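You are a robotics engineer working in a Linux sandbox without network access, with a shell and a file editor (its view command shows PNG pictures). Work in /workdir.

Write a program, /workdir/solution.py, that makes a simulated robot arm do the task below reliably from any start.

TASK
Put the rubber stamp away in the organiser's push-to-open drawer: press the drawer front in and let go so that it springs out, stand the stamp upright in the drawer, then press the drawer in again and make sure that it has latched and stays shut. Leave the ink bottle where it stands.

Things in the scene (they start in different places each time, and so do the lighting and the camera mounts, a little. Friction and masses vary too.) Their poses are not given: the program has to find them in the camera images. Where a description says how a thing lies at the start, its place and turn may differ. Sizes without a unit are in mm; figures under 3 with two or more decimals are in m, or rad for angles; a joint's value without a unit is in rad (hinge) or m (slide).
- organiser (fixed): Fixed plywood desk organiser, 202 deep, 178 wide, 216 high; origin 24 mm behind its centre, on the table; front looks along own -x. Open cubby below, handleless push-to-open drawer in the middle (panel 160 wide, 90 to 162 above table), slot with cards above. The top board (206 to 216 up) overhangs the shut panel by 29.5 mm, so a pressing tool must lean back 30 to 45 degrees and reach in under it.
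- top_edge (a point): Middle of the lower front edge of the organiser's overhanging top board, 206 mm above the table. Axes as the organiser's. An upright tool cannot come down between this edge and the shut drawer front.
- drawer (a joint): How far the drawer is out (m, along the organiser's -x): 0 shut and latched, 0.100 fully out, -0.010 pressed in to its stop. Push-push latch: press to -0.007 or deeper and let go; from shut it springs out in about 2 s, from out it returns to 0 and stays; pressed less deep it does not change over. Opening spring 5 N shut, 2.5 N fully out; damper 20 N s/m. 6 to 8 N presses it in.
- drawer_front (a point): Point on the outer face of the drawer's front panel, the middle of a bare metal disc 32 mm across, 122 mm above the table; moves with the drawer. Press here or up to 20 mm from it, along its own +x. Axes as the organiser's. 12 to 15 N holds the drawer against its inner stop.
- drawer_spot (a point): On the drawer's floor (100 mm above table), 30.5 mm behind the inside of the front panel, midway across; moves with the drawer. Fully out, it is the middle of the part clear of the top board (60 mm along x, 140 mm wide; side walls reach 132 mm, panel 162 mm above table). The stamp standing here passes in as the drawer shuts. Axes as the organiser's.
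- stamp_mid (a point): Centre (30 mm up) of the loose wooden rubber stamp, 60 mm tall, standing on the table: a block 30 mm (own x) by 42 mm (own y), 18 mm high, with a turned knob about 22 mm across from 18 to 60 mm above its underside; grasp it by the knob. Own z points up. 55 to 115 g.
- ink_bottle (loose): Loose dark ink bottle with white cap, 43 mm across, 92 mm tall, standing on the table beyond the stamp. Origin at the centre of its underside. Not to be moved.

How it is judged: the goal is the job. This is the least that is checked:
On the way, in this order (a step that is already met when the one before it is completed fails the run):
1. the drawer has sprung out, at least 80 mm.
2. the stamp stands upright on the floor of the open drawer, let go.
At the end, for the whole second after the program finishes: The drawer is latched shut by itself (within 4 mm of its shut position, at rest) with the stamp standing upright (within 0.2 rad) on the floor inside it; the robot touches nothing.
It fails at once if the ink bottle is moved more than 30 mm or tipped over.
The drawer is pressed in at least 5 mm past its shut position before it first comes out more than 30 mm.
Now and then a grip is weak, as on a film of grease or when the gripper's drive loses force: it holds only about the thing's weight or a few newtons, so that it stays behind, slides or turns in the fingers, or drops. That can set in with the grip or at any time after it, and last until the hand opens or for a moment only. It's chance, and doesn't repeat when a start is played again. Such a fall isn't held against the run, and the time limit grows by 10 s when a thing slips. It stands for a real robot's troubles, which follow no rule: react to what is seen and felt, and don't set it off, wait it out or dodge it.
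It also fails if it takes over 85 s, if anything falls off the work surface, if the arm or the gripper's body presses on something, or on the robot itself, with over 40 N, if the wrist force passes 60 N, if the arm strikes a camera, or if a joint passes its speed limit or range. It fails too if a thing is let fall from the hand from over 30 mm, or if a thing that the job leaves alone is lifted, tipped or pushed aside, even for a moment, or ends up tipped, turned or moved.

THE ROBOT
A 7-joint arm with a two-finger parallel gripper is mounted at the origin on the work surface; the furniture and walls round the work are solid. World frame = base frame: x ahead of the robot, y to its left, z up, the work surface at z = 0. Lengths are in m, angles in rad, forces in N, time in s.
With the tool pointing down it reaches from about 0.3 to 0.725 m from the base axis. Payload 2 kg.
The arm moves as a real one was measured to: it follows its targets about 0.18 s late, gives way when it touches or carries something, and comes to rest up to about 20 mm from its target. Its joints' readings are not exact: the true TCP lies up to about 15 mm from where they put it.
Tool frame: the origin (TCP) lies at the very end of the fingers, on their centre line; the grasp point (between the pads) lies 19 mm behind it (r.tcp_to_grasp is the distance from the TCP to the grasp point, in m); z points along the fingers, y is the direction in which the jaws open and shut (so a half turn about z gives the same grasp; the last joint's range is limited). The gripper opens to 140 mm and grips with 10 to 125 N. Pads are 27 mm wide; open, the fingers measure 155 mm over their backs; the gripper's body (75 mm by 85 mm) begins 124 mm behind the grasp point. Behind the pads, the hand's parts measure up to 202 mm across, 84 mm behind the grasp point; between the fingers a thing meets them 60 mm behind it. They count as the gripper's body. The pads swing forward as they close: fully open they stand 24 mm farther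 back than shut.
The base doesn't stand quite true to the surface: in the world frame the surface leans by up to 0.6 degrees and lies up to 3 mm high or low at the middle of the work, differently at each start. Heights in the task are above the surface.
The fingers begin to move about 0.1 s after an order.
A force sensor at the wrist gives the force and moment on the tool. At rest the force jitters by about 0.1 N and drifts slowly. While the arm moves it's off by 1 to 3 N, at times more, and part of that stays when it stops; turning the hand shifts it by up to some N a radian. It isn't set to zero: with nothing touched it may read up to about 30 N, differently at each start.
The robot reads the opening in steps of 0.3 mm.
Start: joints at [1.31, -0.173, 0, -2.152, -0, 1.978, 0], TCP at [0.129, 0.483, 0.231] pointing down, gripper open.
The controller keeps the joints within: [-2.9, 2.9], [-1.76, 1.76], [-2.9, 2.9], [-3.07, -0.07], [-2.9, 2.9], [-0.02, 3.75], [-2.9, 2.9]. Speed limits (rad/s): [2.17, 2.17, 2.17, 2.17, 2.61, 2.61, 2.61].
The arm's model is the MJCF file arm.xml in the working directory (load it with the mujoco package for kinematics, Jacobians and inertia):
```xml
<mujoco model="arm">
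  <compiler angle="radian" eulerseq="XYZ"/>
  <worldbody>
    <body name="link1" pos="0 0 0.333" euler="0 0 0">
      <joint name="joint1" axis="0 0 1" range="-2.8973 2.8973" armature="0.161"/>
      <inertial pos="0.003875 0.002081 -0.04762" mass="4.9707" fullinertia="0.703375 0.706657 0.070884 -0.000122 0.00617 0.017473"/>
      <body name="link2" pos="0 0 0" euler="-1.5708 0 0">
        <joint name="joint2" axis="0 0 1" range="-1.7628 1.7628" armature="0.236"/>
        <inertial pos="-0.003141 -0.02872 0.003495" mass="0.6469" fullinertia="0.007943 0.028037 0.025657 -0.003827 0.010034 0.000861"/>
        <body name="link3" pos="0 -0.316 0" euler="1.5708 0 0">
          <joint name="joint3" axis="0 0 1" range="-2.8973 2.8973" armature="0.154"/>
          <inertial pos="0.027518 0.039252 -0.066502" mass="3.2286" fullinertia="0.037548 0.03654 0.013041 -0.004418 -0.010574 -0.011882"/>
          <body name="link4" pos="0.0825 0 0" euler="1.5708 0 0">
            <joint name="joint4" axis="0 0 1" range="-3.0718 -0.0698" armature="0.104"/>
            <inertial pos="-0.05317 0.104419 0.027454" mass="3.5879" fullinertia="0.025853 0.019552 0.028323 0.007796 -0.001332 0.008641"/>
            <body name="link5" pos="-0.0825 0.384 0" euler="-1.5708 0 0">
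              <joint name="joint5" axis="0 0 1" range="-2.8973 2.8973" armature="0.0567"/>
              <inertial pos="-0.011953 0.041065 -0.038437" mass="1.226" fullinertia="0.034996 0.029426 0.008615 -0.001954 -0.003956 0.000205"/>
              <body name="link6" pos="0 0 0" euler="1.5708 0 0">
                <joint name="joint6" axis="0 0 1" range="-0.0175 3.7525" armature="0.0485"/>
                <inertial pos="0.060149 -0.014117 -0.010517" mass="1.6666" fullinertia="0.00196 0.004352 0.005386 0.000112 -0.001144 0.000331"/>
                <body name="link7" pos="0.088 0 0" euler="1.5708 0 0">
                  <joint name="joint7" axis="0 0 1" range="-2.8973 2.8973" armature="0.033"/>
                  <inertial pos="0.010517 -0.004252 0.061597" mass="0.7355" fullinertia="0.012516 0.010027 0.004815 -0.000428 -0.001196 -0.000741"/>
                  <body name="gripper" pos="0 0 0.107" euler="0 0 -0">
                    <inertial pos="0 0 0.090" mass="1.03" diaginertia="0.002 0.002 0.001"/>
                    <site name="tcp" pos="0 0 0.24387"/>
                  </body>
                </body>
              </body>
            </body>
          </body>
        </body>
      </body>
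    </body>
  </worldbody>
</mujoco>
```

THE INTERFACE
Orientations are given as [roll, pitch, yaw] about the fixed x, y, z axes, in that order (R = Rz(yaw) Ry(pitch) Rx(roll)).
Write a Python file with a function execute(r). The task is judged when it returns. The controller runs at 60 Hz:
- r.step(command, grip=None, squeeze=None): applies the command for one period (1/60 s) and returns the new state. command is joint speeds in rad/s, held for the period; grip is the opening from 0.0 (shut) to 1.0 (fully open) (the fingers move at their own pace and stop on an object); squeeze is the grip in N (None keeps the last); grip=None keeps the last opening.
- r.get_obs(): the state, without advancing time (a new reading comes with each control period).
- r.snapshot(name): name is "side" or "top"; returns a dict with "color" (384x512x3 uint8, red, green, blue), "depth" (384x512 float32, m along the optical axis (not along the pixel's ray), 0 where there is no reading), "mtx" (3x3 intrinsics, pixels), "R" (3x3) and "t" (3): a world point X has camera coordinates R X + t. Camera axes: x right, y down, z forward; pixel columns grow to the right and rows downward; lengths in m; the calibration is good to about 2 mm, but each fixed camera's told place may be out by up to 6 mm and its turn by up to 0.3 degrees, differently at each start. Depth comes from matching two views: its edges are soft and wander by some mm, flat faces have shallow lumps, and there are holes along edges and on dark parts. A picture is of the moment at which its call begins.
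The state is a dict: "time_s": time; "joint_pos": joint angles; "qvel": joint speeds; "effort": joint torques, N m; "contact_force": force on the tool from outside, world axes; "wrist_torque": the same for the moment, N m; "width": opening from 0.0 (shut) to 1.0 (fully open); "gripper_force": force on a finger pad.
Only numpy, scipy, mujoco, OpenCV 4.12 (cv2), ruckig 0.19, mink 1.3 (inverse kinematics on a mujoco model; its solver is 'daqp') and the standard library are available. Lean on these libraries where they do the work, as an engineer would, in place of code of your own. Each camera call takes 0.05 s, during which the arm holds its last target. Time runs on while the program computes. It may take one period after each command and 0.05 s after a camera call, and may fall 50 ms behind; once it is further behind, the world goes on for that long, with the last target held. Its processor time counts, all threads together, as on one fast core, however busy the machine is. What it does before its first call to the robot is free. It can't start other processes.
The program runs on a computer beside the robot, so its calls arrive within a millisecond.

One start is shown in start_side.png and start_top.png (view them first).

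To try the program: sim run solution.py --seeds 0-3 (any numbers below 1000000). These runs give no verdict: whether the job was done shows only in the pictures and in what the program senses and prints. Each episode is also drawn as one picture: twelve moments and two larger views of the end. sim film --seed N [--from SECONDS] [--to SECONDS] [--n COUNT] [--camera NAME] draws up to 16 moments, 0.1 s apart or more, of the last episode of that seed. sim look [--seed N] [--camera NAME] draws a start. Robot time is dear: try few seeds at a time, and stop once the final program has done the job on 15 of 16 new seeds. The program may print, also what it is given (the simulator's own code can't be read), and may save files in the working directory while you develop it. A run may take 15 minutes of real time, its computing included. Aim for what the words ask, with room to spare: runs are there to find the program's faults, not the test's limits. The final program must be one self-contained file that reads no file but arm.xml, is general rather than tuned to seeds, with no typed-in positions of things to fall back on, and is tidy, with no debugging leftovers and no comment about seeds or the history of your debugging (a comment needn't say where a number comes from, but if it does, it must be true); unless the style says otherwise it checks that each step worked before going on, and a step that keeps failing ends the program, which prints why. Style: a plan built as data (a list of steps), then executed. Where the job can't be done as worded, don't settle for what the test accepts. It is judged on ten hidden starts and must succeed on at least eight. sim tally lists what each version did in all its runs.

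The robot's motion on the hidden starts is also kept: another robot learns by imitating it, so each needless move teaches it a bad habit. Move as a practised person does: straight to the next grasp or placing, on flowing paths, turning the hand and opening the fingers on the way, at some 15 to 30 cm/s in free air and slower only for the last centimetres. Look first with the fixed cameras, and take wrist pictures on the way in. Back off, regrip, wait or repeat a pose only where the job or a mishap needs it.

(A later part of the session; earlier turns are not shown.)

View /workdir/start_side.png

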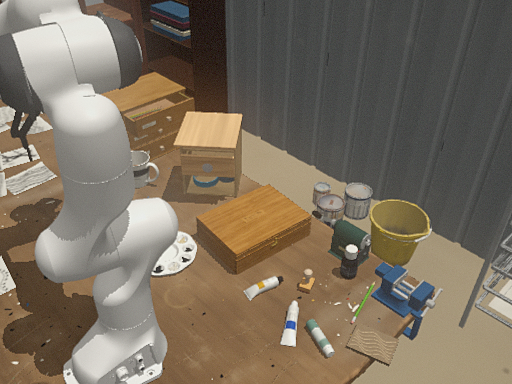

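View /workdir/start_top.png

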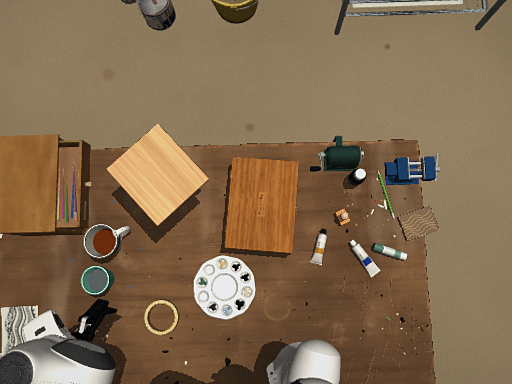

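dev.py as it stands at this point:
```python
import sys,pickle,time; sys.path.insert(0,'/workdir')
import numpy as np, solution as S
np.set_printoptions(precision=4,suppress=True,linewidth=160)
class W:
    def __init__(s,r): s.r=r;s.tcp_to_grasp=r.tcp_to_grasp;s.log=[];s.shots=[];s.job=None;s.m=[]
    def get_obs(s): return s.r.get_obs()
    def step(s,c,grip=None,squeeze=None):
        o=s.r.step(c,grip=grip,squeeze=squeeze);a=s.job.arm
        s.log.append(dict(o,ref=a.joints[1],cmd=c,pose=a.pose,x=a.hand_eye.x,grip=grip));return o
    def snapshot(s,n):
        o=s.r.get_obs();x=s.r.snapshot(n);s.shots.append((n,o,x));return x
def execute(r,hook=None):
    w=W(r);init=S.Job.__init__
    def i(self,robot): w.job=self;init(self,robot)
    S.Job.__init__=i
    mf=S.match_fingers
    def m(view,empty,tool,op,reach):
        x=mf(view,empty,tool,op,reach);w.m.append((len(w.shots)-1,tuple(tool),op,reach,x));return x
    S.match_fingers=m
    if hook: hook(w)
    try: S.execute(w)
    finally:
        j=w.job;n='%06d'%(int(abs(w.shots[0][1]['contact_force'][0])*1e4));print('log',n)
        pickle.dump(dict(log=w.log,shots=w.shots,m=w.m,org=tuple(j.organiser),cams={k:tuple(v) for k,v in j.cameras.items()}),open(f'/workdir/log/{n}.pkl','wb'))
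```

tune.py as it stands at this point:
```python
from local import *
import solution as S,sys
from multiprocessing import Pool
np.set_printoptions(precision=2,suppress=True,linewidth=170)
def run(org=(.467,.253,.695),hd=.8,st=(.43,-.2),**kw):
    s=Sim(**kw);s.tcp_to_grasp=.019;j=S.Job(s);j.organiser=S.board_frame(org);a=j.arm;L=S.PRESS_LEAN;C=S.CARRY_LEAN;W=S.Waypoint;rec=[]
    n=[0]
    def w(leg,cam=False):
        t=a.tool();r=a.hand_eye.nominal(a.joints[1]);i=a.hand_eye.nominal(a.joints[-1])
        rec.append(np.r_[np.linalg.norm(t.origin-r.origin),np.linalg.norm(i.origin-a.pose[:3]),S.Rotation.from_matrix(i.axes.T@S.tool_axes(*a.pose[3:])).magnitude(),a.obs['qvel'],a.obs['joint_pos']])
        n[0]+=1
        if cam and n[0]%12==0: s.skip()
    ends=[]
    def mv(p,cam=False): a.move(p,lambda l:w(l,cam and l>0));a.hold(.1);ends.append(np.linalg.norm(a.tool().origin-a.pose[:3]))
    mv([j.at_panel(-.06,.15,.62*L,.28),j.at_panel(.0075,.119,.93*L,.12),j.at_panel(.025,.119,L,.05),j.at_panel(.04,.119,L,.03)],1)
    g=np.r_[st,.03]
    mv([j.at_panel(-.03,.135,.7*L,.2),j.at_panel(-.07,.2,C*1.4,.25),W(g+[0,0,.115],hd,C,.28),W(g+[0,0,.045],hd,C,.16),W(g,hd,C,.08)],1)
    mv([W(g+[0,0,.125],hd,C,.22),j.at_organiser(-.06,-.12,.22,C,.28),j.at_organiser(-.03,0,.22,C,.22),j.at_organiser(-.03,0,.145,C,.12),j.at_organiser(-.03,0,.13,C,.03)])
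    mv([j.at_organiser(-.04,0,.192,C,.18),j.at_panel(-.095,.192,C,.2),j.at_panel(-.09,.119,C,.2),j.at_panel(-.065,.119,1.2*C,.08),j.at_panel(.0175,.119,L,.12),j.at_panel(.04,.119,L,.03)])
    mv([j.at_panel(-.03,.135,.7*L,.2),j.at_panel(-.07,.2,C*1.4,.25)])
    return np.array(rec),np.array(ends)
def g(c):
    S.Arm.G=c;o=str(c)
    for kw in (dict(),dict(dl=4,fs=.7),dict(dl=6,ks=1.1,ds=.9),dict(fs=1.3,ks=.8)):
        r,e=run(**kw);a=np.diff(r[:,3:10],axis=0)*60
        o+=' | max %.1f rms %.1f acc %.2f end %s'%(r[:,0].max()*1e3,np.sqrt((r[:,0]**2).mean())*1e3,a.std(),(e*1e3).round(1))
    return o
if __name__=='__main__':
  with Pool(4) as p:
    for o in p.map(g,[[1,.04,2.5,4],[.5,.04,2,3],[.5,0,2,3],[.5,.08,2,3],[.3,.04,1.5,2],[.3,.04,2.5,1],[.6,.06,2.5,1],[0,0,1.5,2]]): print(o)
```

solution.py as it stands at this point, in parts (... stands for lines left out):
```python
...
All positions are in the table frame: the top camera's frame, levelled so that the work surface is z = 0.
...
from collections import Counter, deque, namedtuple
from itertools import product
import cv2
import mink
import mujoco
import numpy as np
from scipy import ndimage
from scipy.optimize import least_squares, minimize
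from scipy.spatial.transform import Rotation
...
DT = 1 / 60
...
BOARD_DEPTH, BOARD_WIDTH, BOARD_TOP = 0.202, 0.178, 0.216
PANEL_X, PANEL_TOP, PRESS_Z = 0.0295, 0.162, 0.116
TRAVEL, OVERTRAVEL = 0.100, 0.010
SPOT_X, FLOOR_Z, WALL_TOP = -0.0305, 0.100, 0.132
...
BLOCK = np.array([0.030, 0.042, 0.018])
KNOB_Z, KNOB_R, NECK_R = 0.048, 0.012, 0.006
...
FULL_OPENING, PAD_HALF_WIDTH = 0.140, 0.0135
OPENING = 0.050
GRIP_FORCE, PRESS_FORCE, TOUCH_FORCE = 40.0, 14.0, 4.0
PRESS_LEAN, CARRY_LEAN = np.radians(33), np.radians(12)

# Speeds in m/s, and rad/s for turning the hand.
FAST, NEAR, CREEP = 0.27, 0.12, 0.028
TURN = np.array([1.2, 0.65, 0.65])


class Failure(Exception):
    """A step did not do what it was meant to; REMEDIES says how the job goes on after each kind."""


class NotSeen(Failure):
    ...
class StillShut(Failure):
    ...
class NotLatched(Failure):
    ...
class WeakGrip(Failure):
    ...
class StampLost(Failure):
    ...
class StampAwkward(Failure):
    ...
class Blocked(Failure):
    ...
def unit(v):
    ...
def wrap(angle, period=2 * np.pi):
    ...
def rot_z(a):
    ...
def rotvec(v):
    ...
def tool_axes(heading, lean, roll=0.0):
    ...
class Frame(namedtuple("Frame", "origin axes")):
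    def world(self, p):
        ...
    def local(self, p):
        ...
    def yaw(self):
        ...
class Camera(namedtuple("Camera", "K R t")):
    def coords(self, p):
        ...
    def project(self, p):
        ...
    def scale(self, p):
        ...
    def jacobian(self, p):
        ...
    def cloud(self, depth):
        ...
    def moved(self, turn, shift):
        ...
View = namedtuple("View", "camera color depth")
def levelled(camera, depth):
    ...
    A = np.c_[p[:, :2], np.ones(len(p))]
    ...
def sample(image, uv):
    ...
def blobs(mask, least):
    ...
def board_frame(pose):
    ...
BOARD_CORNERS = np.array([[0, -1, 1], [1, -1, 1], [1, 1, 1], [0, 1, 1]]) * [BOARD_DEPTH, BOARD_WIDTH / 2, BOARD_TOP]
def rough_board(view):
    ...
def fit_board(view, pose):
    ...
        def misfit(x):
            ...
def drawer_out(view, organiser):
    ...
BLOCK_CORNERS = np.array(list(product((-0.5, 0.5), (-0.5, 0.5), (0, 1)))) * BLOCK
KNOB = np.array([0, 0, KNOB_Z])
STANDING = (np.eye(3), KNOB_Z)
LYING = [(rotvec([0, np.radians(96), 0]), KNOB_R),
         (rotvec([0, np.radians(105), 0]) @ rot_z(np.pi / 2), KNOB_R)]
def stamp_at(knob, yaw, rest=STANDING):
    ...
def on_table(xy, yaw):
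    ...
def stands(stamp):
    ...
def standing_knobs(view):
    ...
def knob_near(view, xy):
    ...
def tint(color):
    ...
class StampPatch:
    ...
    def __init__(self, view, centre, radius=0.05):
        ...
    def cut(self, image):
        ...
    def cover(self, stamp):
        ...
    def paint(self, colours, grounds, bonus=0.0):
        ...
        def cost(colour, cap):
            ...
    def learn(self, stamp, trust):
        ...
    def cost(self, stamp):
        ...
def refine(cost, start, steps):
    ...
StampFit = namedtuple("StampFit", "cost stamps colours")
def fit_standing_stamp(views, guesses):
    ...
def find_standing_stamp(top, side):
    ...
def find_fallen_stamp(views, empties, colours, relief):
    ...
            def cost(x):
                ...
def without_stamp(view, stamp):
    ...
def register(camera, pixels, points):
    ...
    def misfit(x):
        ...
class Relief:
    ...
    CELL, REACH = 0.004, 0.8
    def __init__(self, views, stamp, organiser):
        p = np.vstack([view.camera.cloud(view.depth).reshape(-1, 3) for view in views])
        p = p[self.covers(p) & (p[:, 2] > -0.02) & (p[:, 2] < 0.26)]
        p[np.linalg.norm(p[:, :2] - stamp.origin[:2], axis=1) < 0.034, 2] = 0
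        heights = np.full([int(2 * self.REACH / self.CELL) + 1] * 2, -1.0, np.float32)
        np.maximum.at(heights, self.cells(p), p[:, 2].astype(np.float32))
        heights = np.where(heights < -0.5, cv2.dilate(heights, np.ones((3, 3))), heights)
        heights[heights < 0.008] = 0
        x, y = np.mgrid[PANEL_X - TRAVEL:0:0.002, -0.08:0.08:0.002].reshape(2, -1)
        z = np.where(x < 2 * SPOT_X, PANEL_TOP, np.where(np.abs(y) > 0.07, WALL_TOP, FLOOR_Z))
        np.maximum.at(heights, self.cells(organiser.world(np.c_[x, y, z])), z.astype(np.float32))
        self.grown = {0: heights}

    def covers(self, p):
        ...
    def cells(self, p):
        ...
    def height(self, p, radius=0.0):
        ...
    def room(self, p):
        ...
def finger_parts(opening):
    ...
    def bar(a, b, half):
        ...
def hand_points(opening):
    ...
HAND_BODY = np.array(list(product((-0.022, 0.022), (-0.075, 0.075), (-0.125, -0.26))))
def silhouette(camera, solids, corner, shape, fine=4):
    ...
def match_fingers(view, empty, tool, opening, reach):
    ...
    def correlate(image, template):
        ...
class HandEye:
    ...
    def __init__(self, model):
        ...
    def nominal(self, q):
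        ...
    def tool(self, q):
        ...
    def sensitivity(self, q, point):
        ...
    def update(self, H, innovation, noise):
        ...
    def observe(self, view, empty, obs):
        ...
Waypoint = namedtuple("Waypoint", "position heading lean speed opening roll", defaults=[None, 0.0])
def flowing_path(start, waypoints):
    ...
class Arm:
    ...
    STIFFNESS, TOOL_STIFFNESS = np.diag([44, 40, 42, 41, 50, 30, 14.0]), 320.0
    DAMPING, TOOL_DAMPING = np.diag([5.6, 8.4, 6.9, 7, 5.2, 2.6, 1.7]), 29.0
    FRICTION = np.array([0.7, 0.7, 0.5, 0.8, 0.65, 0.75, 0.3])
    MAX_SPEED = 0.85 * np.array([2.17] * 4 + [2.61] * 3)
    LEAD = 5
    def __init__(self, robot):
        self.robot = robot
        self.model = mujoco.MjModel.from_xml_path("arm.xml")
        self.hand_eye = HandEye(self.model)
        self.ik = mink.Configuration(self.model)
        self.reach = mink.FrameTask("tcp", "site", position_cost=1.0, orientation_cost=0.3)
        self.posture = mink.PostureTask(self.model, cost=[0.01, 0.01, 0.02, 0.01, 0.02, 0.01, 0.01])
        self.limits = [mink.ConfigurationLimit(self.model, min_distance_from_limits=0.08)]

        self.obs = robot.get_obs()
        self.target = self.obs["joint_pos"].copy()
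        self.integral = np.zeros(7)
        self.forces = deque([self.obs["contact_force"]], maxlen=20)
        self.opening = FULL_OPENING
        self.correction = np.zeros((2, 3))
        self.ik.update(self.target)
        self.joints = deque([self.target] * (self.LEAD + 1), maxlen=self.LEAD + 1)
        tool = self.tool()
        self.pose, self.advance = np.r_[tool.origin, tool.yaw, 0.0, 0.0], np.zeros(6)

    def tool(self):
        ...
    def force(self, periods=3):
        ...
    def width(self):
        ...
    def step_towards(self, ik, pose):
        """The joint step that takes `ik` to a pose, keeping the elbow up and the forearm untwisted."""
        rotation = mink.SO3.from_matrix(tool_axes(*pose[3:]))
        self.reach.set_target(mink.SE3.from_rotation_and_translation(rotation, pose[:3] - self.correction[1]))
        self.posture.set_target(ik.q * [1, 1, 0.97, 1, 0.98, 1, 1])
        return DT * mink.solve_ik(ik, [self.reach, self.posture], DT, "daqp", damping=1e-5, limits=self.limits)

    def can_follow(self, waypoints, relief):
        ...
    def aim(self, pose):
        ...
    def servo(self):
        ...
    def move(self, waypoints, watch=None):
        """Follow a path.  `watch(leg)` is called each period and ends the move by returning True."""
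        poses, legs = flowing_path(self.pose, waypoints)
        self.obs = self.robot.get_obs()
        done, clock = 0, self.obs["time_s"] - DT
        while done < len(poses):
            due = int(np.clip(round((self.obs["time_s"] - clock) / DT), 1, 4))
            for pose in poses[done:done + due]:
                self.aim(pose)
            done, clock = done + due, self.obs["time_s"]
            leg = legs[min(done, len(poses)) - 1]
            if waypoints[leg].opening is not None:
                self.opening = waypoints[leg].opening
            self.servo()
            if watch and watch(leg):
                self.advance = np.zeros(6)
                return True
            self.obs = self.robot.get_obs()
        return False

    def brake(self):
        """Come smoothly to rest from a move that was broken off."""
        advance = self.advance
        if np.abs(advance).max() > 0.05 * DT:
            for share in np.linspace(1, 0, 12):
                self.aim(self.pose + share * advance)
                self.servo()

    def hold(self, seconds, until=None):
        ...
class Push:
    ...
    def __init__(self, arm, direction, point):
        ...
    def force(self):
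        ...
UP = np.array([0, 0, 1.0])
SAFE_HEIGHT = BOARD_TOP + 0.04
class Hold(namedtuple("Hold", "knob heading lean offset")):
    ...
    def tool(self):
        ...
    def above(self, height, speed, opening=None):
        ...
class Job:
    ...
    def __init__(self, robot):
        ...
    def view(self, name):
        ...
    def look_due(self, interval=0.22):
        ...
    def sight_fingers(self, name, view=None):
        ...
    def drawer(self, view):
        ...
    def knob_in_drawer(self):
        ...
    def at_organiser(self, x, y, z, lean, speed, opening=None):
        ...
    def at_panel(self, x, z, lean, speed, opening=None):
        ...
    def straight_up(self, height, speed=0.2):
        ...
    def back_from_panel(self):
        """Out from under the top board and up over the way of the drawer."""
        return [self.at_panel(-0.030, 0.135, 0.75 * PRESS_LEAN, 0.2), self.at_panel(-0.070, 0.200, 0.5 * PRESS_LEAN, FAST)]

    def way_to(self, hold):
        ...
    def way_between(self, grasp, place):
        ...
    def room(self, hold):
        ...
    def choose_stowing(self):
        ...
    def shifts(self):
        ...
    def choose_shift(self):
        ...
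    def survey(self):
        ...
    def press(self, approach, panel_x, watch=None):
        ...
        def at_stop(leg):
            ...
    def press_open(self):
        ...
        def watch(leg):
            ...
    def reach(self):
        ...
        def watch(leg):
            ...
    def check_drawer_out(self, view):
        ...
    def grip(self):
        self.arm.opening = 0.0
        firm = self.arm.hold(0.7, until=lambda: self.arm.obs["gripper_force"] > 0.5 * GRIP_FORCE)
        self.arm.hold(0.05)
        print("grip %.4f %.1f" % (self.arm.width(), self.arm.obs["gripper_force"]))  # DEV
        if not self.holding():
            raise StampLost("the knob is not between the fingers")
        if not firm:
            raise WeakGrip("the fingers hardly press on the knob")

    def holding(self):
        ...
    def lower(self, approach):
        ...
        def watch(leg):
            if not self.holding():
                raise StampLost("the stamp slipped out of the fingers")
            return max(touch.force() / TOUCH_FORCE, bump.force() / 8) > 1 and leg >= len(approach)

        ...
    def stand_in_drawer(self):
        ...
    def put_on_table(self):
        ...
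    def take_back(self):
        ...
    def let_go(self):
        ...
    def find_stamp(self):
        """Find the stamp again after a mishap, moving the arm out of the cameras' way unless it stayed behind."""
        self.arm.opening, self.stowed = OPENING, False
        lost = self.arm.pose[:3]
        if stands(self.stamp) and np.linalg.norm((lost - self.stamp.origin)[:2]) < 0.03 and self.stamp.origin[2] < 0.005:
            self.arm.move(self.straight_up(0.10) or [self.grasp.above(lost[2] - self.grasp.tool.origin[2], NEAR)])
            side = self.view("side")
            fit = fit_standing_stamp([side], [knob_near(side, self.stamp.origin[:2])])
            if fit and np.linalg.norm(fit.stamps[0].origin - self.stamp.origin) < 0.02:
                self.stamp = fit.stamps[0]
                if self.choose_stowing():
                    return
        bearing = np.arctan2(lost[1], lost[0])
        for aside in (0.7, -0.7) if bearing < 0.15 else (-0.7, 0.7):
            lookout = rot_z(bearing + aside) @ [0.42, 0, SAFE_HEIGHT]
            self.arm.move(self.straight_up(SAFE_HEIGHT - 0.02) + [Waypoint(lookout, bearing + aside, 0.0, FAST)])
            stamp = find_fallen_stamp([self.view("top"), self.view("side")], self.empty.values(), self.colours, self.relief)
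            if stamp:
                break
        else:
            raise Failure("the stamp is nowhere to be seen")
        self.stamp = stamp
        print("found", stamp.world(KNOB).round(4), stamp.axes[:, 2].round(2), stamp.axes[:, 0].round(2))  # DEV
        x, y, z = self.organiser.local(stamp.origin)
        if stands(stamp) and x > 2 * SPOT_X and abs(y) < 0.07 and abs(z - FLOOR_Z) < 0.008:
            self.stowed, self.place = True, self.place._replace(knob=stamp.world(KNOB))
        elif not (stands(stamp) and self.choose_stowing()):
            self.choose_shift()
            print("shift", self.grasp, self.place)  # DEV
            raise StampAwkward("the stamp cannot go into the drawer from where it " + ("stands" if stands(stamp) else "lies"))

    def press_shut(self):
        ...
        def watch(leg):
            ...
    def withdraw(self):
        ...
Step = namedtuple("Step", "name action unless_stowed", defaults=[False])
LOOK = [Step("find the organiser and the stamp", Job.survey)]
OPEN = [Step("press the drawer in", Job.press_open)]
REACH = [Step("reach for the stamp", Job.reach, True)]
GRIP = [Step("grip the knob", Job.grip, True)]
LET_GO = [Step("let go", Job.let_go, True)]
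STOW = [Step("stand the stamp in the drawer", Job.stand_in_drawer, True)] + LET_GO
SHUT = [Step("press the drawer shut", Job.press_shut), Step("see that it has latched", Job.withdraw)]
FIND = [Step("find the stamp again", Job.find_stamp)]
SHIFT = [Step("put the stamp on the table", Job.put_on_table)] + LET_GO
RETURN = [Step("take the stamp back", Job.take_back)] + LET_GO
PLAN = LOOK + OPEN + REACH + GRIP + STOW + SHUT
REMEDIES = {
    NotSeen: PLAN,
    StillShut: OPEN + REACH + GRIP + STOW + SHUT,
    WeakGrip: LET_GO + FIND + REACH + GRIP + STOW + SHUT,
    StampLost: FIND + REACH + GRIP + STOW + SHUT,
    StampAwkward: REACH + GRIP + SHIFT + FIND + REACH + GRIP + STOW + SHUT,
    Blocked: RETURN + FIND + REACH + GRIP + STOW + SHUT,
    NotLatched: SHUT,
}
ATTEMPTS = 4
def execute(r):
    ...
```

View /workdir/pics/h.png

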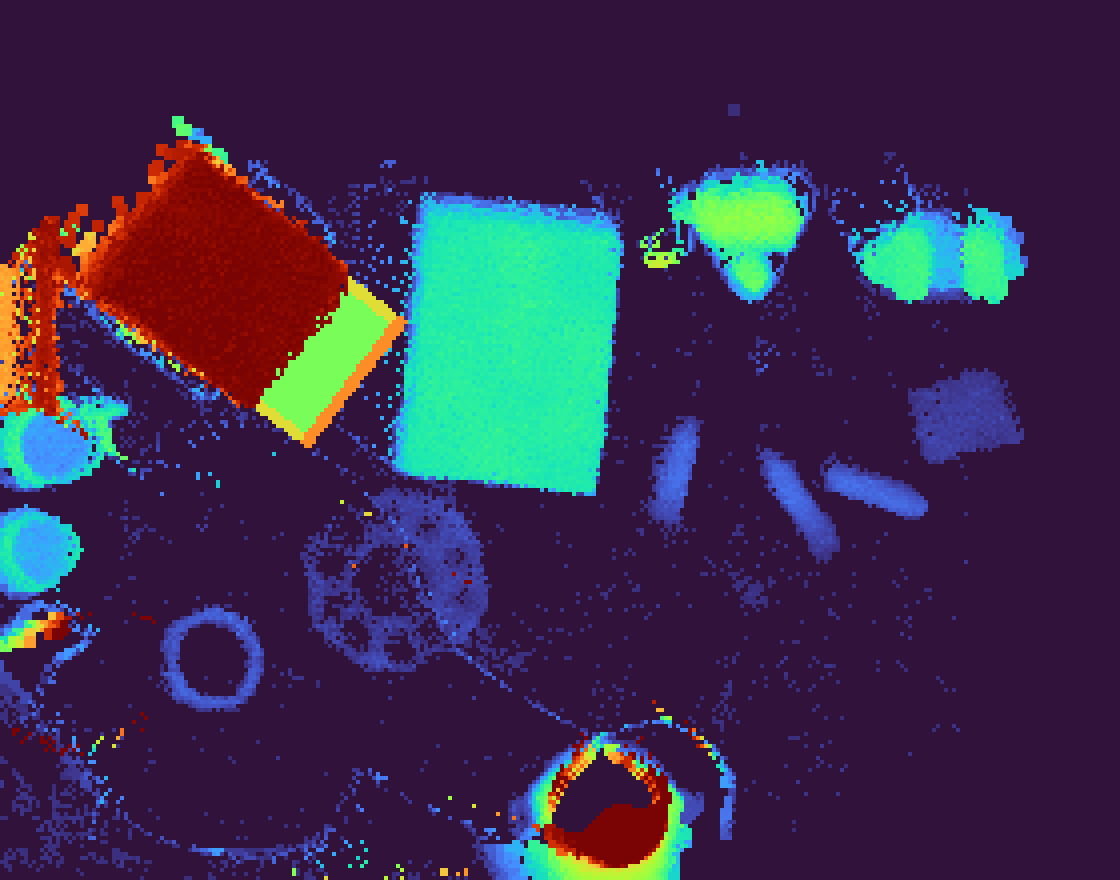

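```bash
cd /workdir; python - <<'E'
s=open('solution.py').read()
s=s.replace("heights = np.where(heights < -0.5, cv2.dilate(heights, np.ones((3, 3))), heights)","heights = cv2.medianBlur(np.where(heights < -0.5, cv2.dilate(heights, np.ones((3, 3))), heights), 3)")
open('solution.py','w').write(s)
E
sim run dev.py --seeds 1,2,4,5,6,7 || sim run dev.py --seeds 4-7
```

```text
seed 1: ran (20.73 s, 0.1 s of it while the program computed)
  peaks (forces smoothed over 0.04 s; joint_speed as a share of its limit): {'wrist_N': 22.62, 'joint_speed': 0.83}
  printed:
    press -0.0009
    out 0.0984
    reach [True, True, True, True, True] False [-0.0005 -0.0012 -0.0007]
    grip 0.0195 38.9
    8.1 s, stand the stamp in the drawer: the stamp slipped out of the fingers
    reach [True, True, True] False [-0.0005 -0.0001 -0.0005]
    grip 0.0195 38.9
    down [ 0.0006 -0.0007 -0.0015] 0.01947
    knob None
    knob True
    press -0.0004
    end 0.0009409976314330246
    end 0.00031594410979092144
    Done: the drawer is latched with the stamp standing in it.
    log 010019
seed 2: ran (18.04 s, 0.09 s of it while the program computed)
  peaks (forces smoothed over 0.04 s; joint_speed as a share of its limit): {'wrist_N': 21.09, 'joint_speed': 0.63}
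  printed:
    press 0.0006
    out 0.1004
    reach [True, True, True, True, True] False [ 0.0006 -0.0013 -0.0003]
    grip 0.0195 38.9
    down [ 0.0001  0.0003 -0.0002] 0.01947
    knob None
    knob True
    press 0.0006
    end 0.00041607429988295766
    end 0.0014338301307323213
    Done: the drawer is latched with the stamp standing in it.
    log 002673
seed 4: ran (18.32 s, 0.09 s of it while the program computed)
  peaks (forces smoothed over 0.04 s; joint_speed as a share of its limit): {'wrist_N': 21.68, 'joint_speed': 0.63}
  printed:
    press 0.0010
    out 0.0982
    reach [True, True, True, True, True] False [ 0.0003 -0.0007  0.0001]
    grip 0.0195 38.8
    down [ 0.0002  0.0007 -0.0001] 0.01947
    knob None
    knob True
    press 0.0008
    end -9.120114369026537e-05
    end -7.859480194872051e-05
    Done: the drawer is latched with the stamp standing in it.
    log 080638
seed 5: ran (21.47 s, 0.08 s of it while the program computed)
  peaks (forces smoothed over 0.04 s; joint_speed as a share of its limit): {'wrist_N': 20.58, 'joint_speed': 0.62}
  printed:
    press -0.0006
    out 0.0983
    reach [True, True, True, True, True] False [ 0.0003 -0.001  -0.0004]
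    grip 0.0195 38.9
    8.7 s, stand the stamp in the drawer: the stamp slipped out of the fingers
    reach [True, True, True] False [ 0.0001  0.0006 -0.0005]
    grip 0.0192 38.8
    down [-0.0001 -0.0002  0.0025] 0.019175
    knob None
    knob True
    press -0.0002
    end 0.00033072645240713947
    end 0.0004512160560273242
    Done: the drawer is latched with the stamp standing in it.
    log 015400
seed 6: ran (17.67 s, 0.07 s of it while the program computed)
  peaks (forces smoothed over 0.04 s; joint_speed as a share of its limit): {'wrist_N': 23.05, 'joint_speed': 0.65}
  printed:
    press 0.0004
    out 0.0995
    reach [True, True, True, True, True] False [ 0.0003 -0.001  -0.0003]
    grip 0.0195 38.9
    down [-0.0002  0.0002 -0.0012] 0.01947
    knob None
    knob True
    press 0.0004
    end 0.0008383437734074441
    end 0.0006268139226683865
    Done: the drawer is latched with the stamp standing in it.
    log 035382
seed 7: ran (17.82 s, 0.07 s of it while the program computed)
  peaks (forces smoothed over 0.04 s; joint_speed as a share of its limit): {'wrist_N': 21.03, 'joint_speed': 0.64}
  printed:
    press 0.0006
    out 0.0967
    reach [True, True, True, True, False] False [ 0.0007 -0.0003  0.0002]
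    grip 0.0192 38.9
    down [-0.     -0.0004  0.0014] 0.019175
    knob None
    knob True
    press 0.0005
    end 0.00011081140033206496
    end -0.0015720498586819526
    Done: the drawer is latched with the stamp standing in it.
    log 019121
seed 1 drawn, picture: /workdir/pics/film_27_1.png
seed 2 drawn, picture: /workdir/pics/film_27_2.png
seed 4 drawn, picture: /workdir/pics/film_27_4.png
seed 5 drawn, picture: /workdir/pics/film_27_5.png
seed 6 drawn, picture: /workdir/pics/film_27_6.png
seed 7 drawn, picture: /workdir/pics/film_27_7.png
6 run
```

```bash
cd /workdir; python an.py 015400 >/dev/null; cp pics/plot.png pics/p5.png; python an.py 010019 | head -1
```

View /workdir/pics/plot.png

View /workdir/pics/p5.png

View /workdir/pics/film_27_5.png

```text
q [-0.18 -0.5  -0.59 -2.77 -0.2   1.98 -0.9 ] [ 1.31 -0.03  0.04 -2.15  0.33  3.29  0.  ] x [ 0.43  2.   -2.2  -6.86  6.1  -4.25  0.03 -2.58 -3.98  0.43 -7.28  7.35  3.7 ]
```

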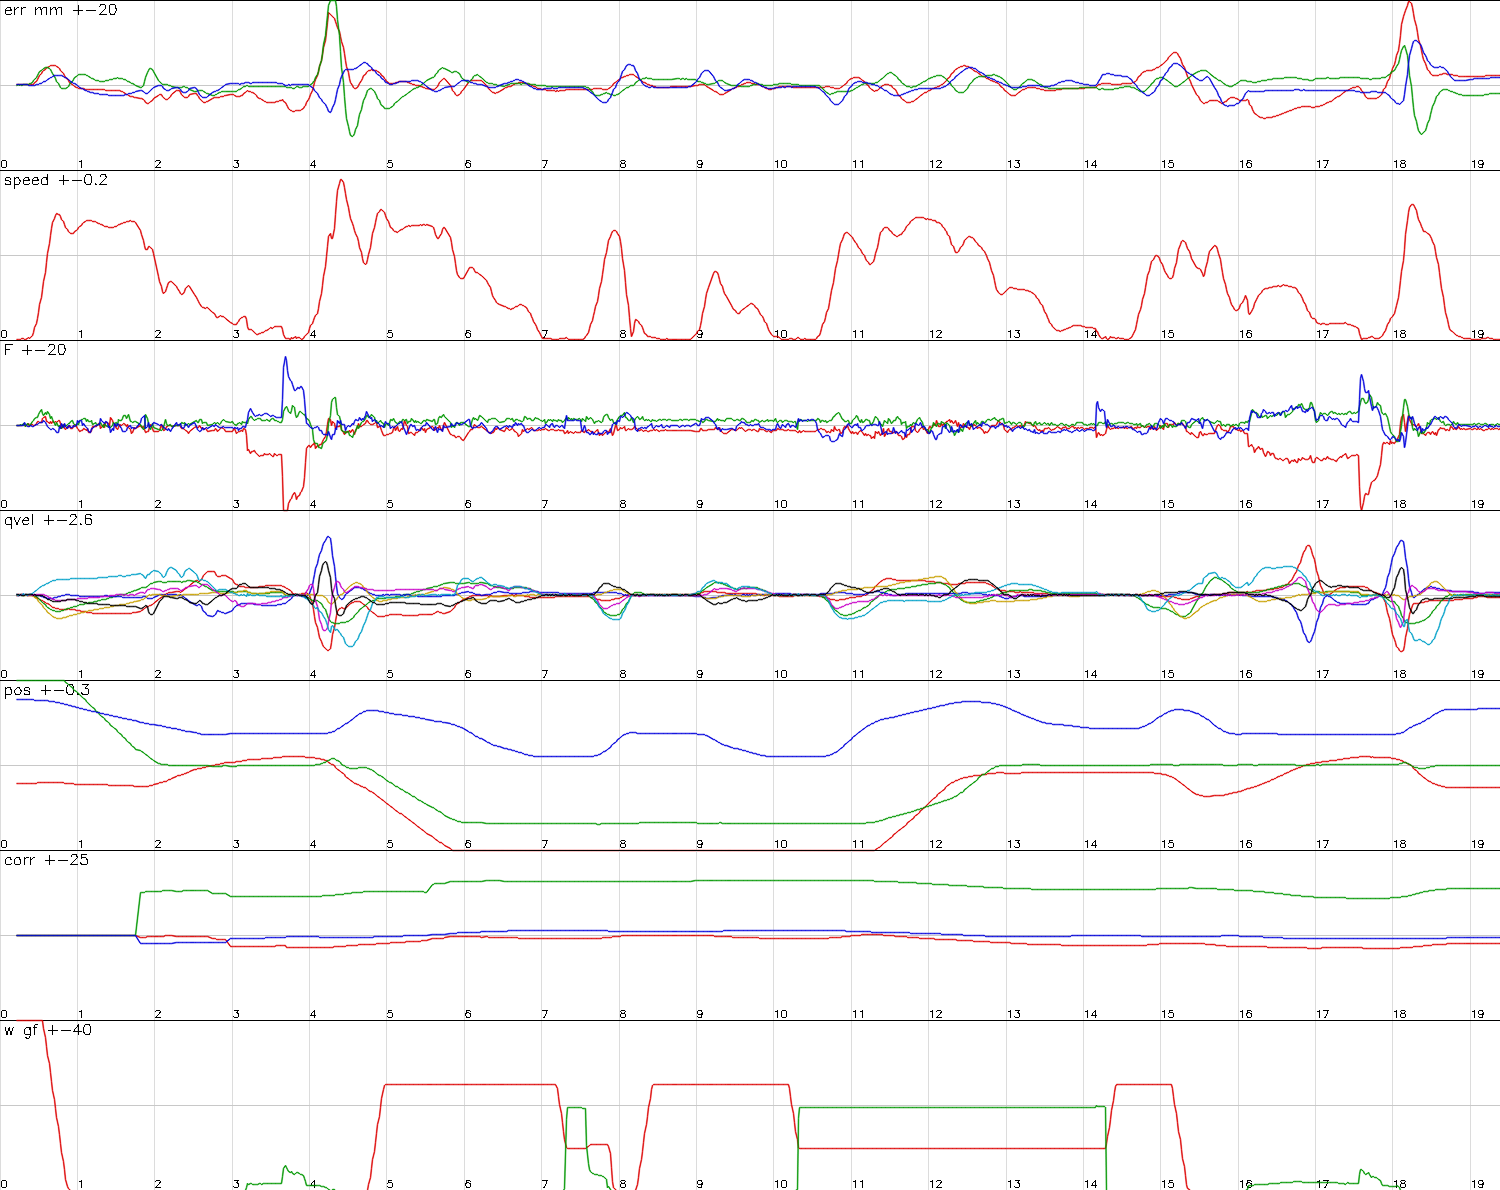

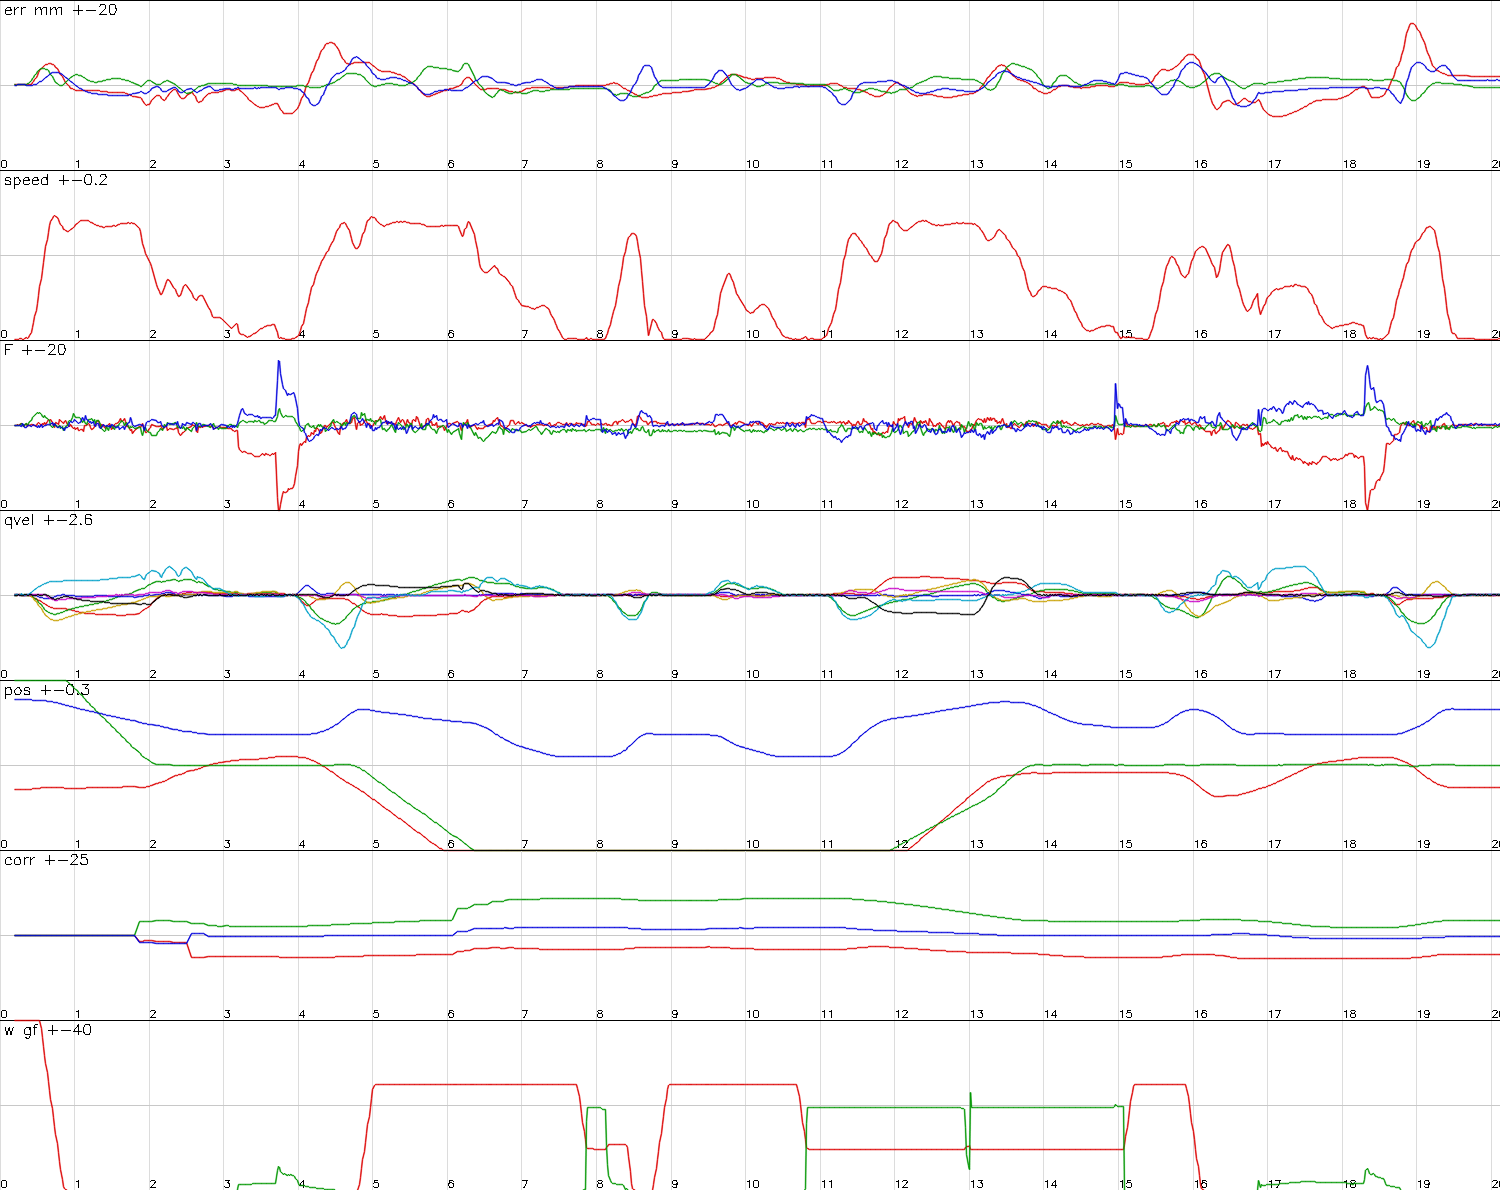

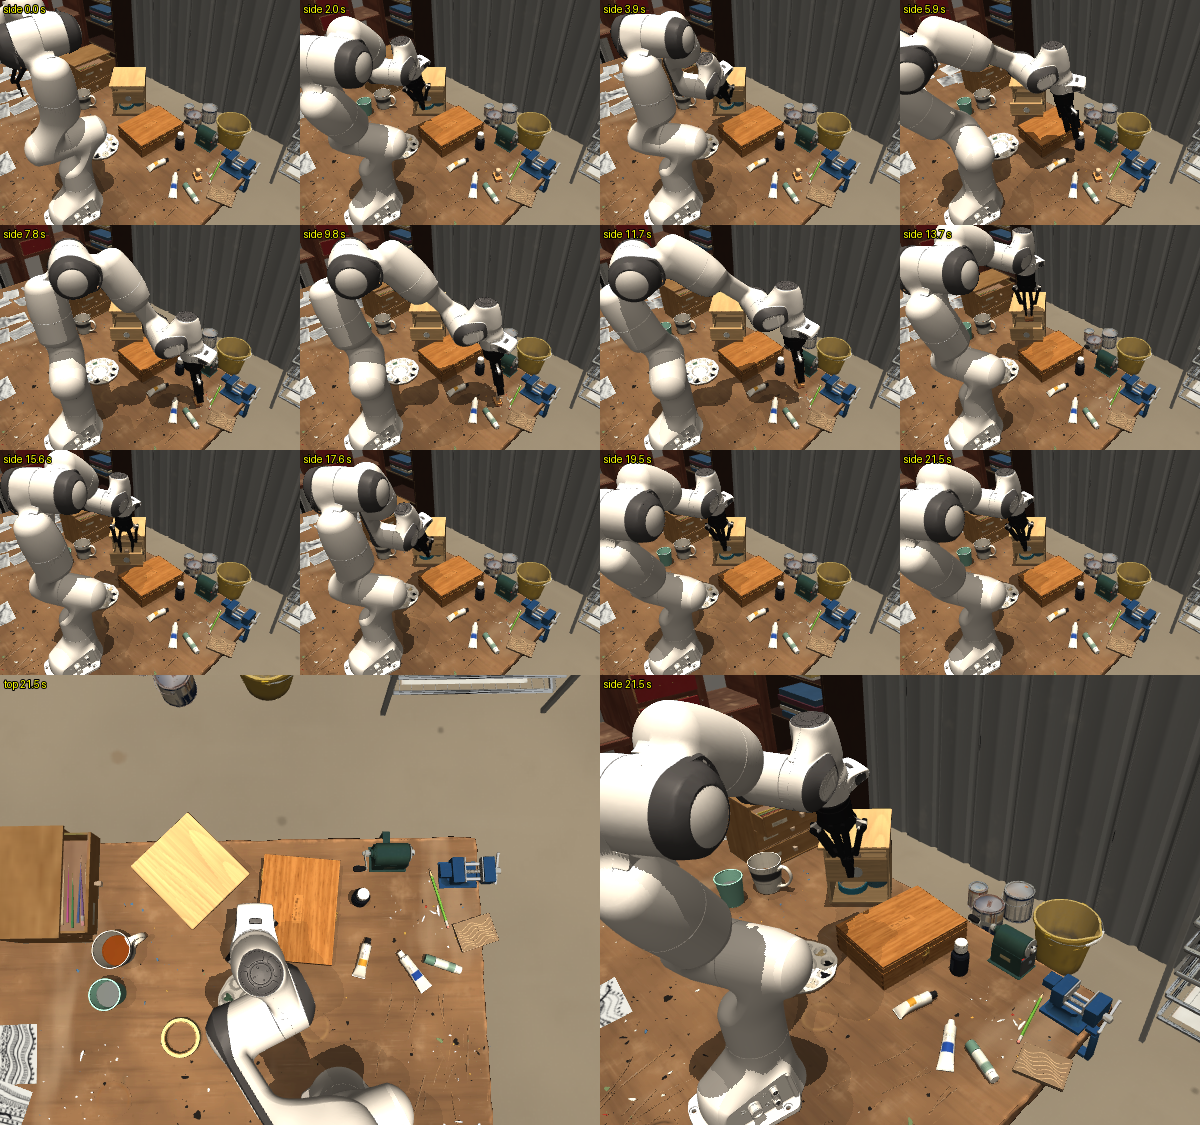

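```bash
cd /workdir; python - <<'E'
s=open('solution.py').read()
s=s.replace("position_cost=1.0, orientation_cost=0.3","position_cost=3.0, orientation_cost=0.3")
s=s.replace("cost=[0.01, 0.01, 0.02, 0.01, 0.02, 0.01, 0.01]","cost=[0.01, 0.01, 0.04, 0.01, 0.025, 0.01, 0.01]").replace("[1, 1, 0.97, 1, 0.98, 1, 1]","[1, 1, 0, 1, 0, 1, 1]")
s=s.replace('''        if np.abs(advance).max() > 0.05 * DT:
            for share in np.linspace(1, 0, 12):
                self.aim(self.pose + share * advance)
                self.servo()
''','''        periods = max(np.linalg.norm(advance[:3]) / 1.5, np.linalg.norm(advance[3:]) / 6) / DT ** 2
        for share in np.linspace(1, 0, int(periods)):
            self.aim(self.pose + share * advance)
            self.servo()
''')
s=s.replace('''            if not self.holding():
                raise StampLost("the stamp slipped''','''            if not self.holding():
                self.arm.opening = OPENING
                raise StampLost("the stamp slipped''')
s=s.replace('''            self.arm.move(self.straight_up(0.10) or [self.grasp.above(lost[2] - self.grasp.tool.origin[2], NEAR)])
''','''            self.arm.move(self.straight_up(0.10))
            self.arm.hold(0.25)
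''')
s=s.replace('''        poses, legs = flowing_path(self.pose, waypoints)
''','''        if not waypoints:
            return False
        poses, legs = flowing_path(self.pose, waypoints)
''')
s=s.replace("0.135, 0.75 * PRESS_LEAN, 0.2), self.at_panel(-0.070, 0.200, 0.5 * PRESS_LEAN, FAST)","0.135, 0.75 * PRESS_LEAN, 0.18), self.at_panel(-0.070, 0.200, 0.5 * PRESS_LEAN, 0.22)")
open('solution.py','w').write(s)
s=open('tune.py').read()
s=s[:s.index("def g(c)")].replace("def run(","def run(off=0,").replace("a=j.arm;","a=j.arm;a.hand_eye.x[10:12]=off*np.array([-.6,.8]);").replace("np.linalg.norm(t.origin-r.origin)","np.linalg.norm(a.hand_eye.nominal(a.obs['joint_pos']).origin-r.origin)").replace("i.origin-a.pose[:3]","i.origin+a.correction[1]-a.pose[:3]")
s+='''def f(c):
    r,e=run(*c);return str(c)+' trk %.1f ik %.1f mm %.1f deg'%(r[:,0].max()*1e3,r[:,1].max()*1e3,np.degrees(r[:,2].max()))+str(abs(r[:,3:10]).max(0))+str(r[:,[12,13,14]].min(0))+str(r[:,[12,14]].max(0))
if __name__=='__main__':
  with Pool(4) as p:
    for o in p.map(f,[(off,org,hd) for off in (-.018,.018) for org,hd in (((.467,.253,.695),.8),((.407,.269,.79),-1.3),((.47,.25,.97),1.8),((.40,.26,.9),-.4),((.466,.313,.936),.3),((.48,.32,.66),.3))]): print(o)
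'''
open('tune.py','w').write(s)
E
OMP_NUM_THREADS=1 python tune.py
```

```text
(-0.018, (0.467, 0.253, 0.695), 0.8) trk 5.8 ik 0.1 mm 0.6 deg[0.83 0.76 0.18 0.8  0.31 1.33 1.22][-0.06 -2.87 -0.06][0.06 0.38]
(-0.018, (0.407, 0.269, 0.79), -1.3) trk 4.7 ik 0.1 mm 0.4 deg[0.68 0.87 0.17 0.91 0.34 1.43 0.98][-0.02 -2.99 -0.38][0.06 0.1 ]
(-0.018, (0.47, 0.25, 0.97), 1.8) trk 5.1 ik 0.9 mm 0.4 deg[0.91 0.8  0.22 0.78 0.54 1.45 2.  ][-0.08 -2.91 -0.08][0.05 0.28]
(-0.018, (0.4, 0.26, 0.9), -0.4) trk 8.0 ik 1.5 mm 2.7 deg[0.81 0.9  0.36 0.93 1.7  1.49 1.36][-0.03 -3.   -0.38][0.05 0.13]
(-0.018, (0.466, 0.313, 0.936), 0.3) trk 5.3 ik 0.1 mm 0.7 deg[0.76 0.7  0.14 0.74 0.46 1.29 0.49][-0.05 -2.8  -0.06][0.04 0.35]
(-0.018, (0.48, 0.32, 0.66), 0.3) trk 4.7 ik 0.1 mm 0.7 deg[0.76 0.66 0.08 0.71 0.35 1.22 0.71][-0.05 -2.79 -0.09][0.03 0.35]
(0.018, (0.467, 0.253, 0.695), 0.8) trk 4.6 ik 0.1 mm 0.8 deg[0.78 0.74 0.21 0.76 0.3  1.32 1.19][-0.07 -2.85 -0.02][0.01 0.36]
(0.018, (0.407, 0.269, 0.79), -1.3) trk 4.5 ik 0.1 mm 0.6 deg[0.69 0.85 0.23 0.88 0.28 1.42 1.01][-0.08 -2.99 -0.36][0.05 0.12]
(0.018, (0.47, 0.25, 0.97), 1.8) trk 8.7 ik 0.3 mm 1.0 deg[0.88 0.75 0.41 0.75 1.43 1.43 1.94][-0.11 -2.89 -0.12][0.02 0.29]
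(0.018, (0.4, 0.26, 0.9), -0.4) trk 4.6 ik 1.2 mm 2.2 deg[0.77 0.89 0.32 0.89 1.27 1.46 1.06][-0.09 -3.   -0.04][0.01 0.31]
(0.018, (0.466, 0.313, 0.936), 0.3) trk 5.0 ik 0.2 mm 1.2 deg[0.72 0.68 0.24 0.71 0.81 1.28 0.71][-0.07 -2.78 -0.04][0.01 0.35]
(0.018, (0.48, 0.32, 0.66), 0.3) trk 4.3 ik 0.1 mm 0.8 deg[0.72 0.66 0.09 0.67 0.29 1.21 0.66][-0.04 -2.73 -0.  ][0.   0.35]
```

```bash
cd /workdir; sed -i 's/TURN = np.array(\[1.2,/TURN = np.array([1.1,/' solution.py; cat > ex3.py <<'E'
# test harness: stage a fall (the stamp is laid on its side somewhere along the carry), then let the program recover
import sys; sys.path.insert(0,'/workdir')
import dev, numpy as np, solution as S
W=S.Waypoint;orig=S.Job.stand_in_drawer;done=[]
def staged(j):
    if done: return orig(j)
    done.append(1);a=j.arm;rg=np.random.default_rng(int(j.home[0]*1e3)//5)
    p=[[.45,-.14,.07],[.47,.07,.15],[.40,.19,.1]][rg.integers(3)];p=np.array(p)
    if p[1]<0: p[:2]=j.home[:2]
    h=rg.uniform(-1.3,1.3)-.2;print('stage',p,h)
    a.move([j.grasp.above(.15,.25),W(np.r_[p[:2],.23],h,-1.0,.25),W(p+[0,0,.02],h,-1.0,.2)]);a.opening=.05;a.hold(.5)
    raise S.StampLost('staged')
S.STOW[0]=S.PLAN[4]=S.Step('stand',staged,True)
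execute=dev.execute
E
sim run ex3.py --seeds 8-11
```

```text
seed 8: ran (19.96 s, 0.07 s of it while the program computed)
  peaks (forces smoothed over 0.04 s; joint_speed as a share of its limit): {'wrist_N': 21.58, 'joint_speed': 0.75}
  printed:
    press 0.0003
    out 0.0996
    reach [True, True, True, True, True] False [ 0.0002 -0.001  -0.0001]
    grip 0.0195 38.9
    stage [ 0.4861 -0.0768  0.07  ] -0.37599076473975385
    12.0 s, stand: staged
    18.6 s, find the stamp again: the stamp is nowhere to be seen
    Giving up.
    log 001515
seed 9: ran (17.79 s, 0.28 s of it while the program computed)
  peaks (forces smoothed over 0.04 s; joint_speed as a share of its limit): {'wrist_N': 20.18, 'joint_speed': 0.89}
  printed:
    press 0.0004
    out 0.0959
    reach [True, True, True, True, True] False [ 0.0002 -0.0011 -0.0002]
    grip 0.0195 38.8
    stage [ 0.5072 -0.1608  0.07  ] -0.5655053133119099
    12.3 s, stand: staged
    found [ 0.5698 -0.1987  0.0109] [ 0.89 -0.43 -0.1 ] [-0.09  0.05 -0.99]
    16.2 s, find the stamp again: the stamp lies where the hand cannot take it
    Giving up.
    log 035431
seed 10: stopped at 12.08 s: the arm or the gripper's body pressed on something with over 40 N (gripper body on organiser_c6) (12.08 s, 0.1 s of it while the program computed)
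  peaks (forces smoothed over 0.04 s; joint_speed as a share of its limit): {'wrist_N': 40.53, 'joint_speed': 0.51}
  printed:
    press -0.0009
    out 0.0999
    reach [True, True, True, True, True] False [ 0.0001 -0.0013 -0.0001]
    grip 0.0195 38.9
    stage [0.4  0.19 0.1 ] 0.051040470116506975
    log 023127
seed 11: stopped at 56.06 s: the program stopped with an error, or used up its computing time (56.06 s, 0.56 s of it while the program computed)
  peaks (forces smoothed over 0.04 s; joint_speed as a share of its limit): {'wrist_N': 21.02, 'joint_speed': 0.75}
  printed:
    Traceback (most recent call last):
      File "/workdir/dev.py", line 24, in execute
        pickle.dump(dict(log=w.log,shots=w.shots,m=w.m,org=tuple(j.organiser),cams={k:tuple(v) for k,v in j.cameras.items()}),open(f'/workdir/log/{n}.pkl','wb'))
        ~~~~~~~~~~~^^^^^^^^^^^^^^^^^^^^^^^^^^^^^^^^^^^^^^^^^^^^^^^^^^^^^^^^^^^^^^^^^^^^^^^^^^^^^^^^^^^^^^^^^^^^^^^^^^^^^^^^^^^^^^^^^^^^^^^^^^^^^^^^^^^^^^^^^^^^^^
    OSError: [Errno 27] File too large
    press 0.0015
    out 0.0984
    reach [False, False, True, True, True] False [-0.0001 -0.0009 -0.0001]
    grip 0.0195 38.9
    stage [ 0.4086 -0.1887  0.07  ] -0.949766360292223
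    12.7 s, stand: staged
    found [ 0.4908 -0.2267  0.0099] [-0.1  -0.99 -0.1 ] [ 0.01  0.1  -0.99]
    shift Hold(knob=array([ 0.4908, -0.2267,  0.0099]), heading=np.float64(-1.6749272096043608), lean=np.float64(-0.0), offset=array([ 0.  ,  0.  , -0.01])) Hold(knob=array([ 0.4086, -0.1887,  0.012 ]), heading=np.float64(-0.4327452446414464), lean=np.float64(-0.0), offset=array([ 0.  ,  0.  , -0.01]))
    16.8 s, find the stamp again: the stamp cannot go into the drawer from where it lies
    reach [False, False, False, False, False, False, False, True, True] True [ 0.0006 -0.0012  0.0038]
    grip 0.0189 38.9
    down [ 0.0001 -0.0012  0.0026] 0.01888
    found [ 0.4115 -0.1892  0.0105] [ 0.94 -0.32 -0.1 ] [-0.1   0.03 -0.99]
    shift Hold(knob=array([ 0.4115, -0.1892,  0.0105]), heading=np.float64(-0.3227150269033878), lean=np.float64(-0.6981317007977318), offset=array([ 0.0071,  0.    , -0.0077])) Hold(knob=array([ 0.4086, -0.1887,  0.048 ]), heading=np.float64(1.2088474089483467), lean=np.float64(0.9773843811168247), offset=array([ 0.0071,  0.    , -0.0077]))
    29.5 s, find the stamp again: the stamp cannot go into the drawer from where it lies
    reach [False, False, False, False, False, False, False, True, True] True [-0.0001 -0.001   0.001 ]
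    grip 0.0186 39.0
    down [-0.0006  0.0004  0.0045] 0.018585000000000004
    found [ 0.4139 -0.1882  0.0499] [0. 0. 1.] [0.33 0.94 0.  ]
    reach [False, False, False, False, True, True, True, True] False [ 0.0002 -0.0002 -0.0001]
    grip 0.0192 38.9
    down [ 0.0006 -0.0009  0.0013] 0.019175
    knob None
    knob True
    press 0.0008
    end 0.001803492678895128
    end 0.0010082912317795484
    Done: the drawer is latched with the stamp standing in it.
    log 053347
seed 8 drawn, picture: /workdir/pics/film_31_8.png
seed 9 drawn, picture: /workdir/pics/film_31_9.png
seed 10 drawn, picture: /workdir/pics/film_31_10.png
seed 11 drawn, picture: /workdir/pics/film_31_11.png
4 run
```

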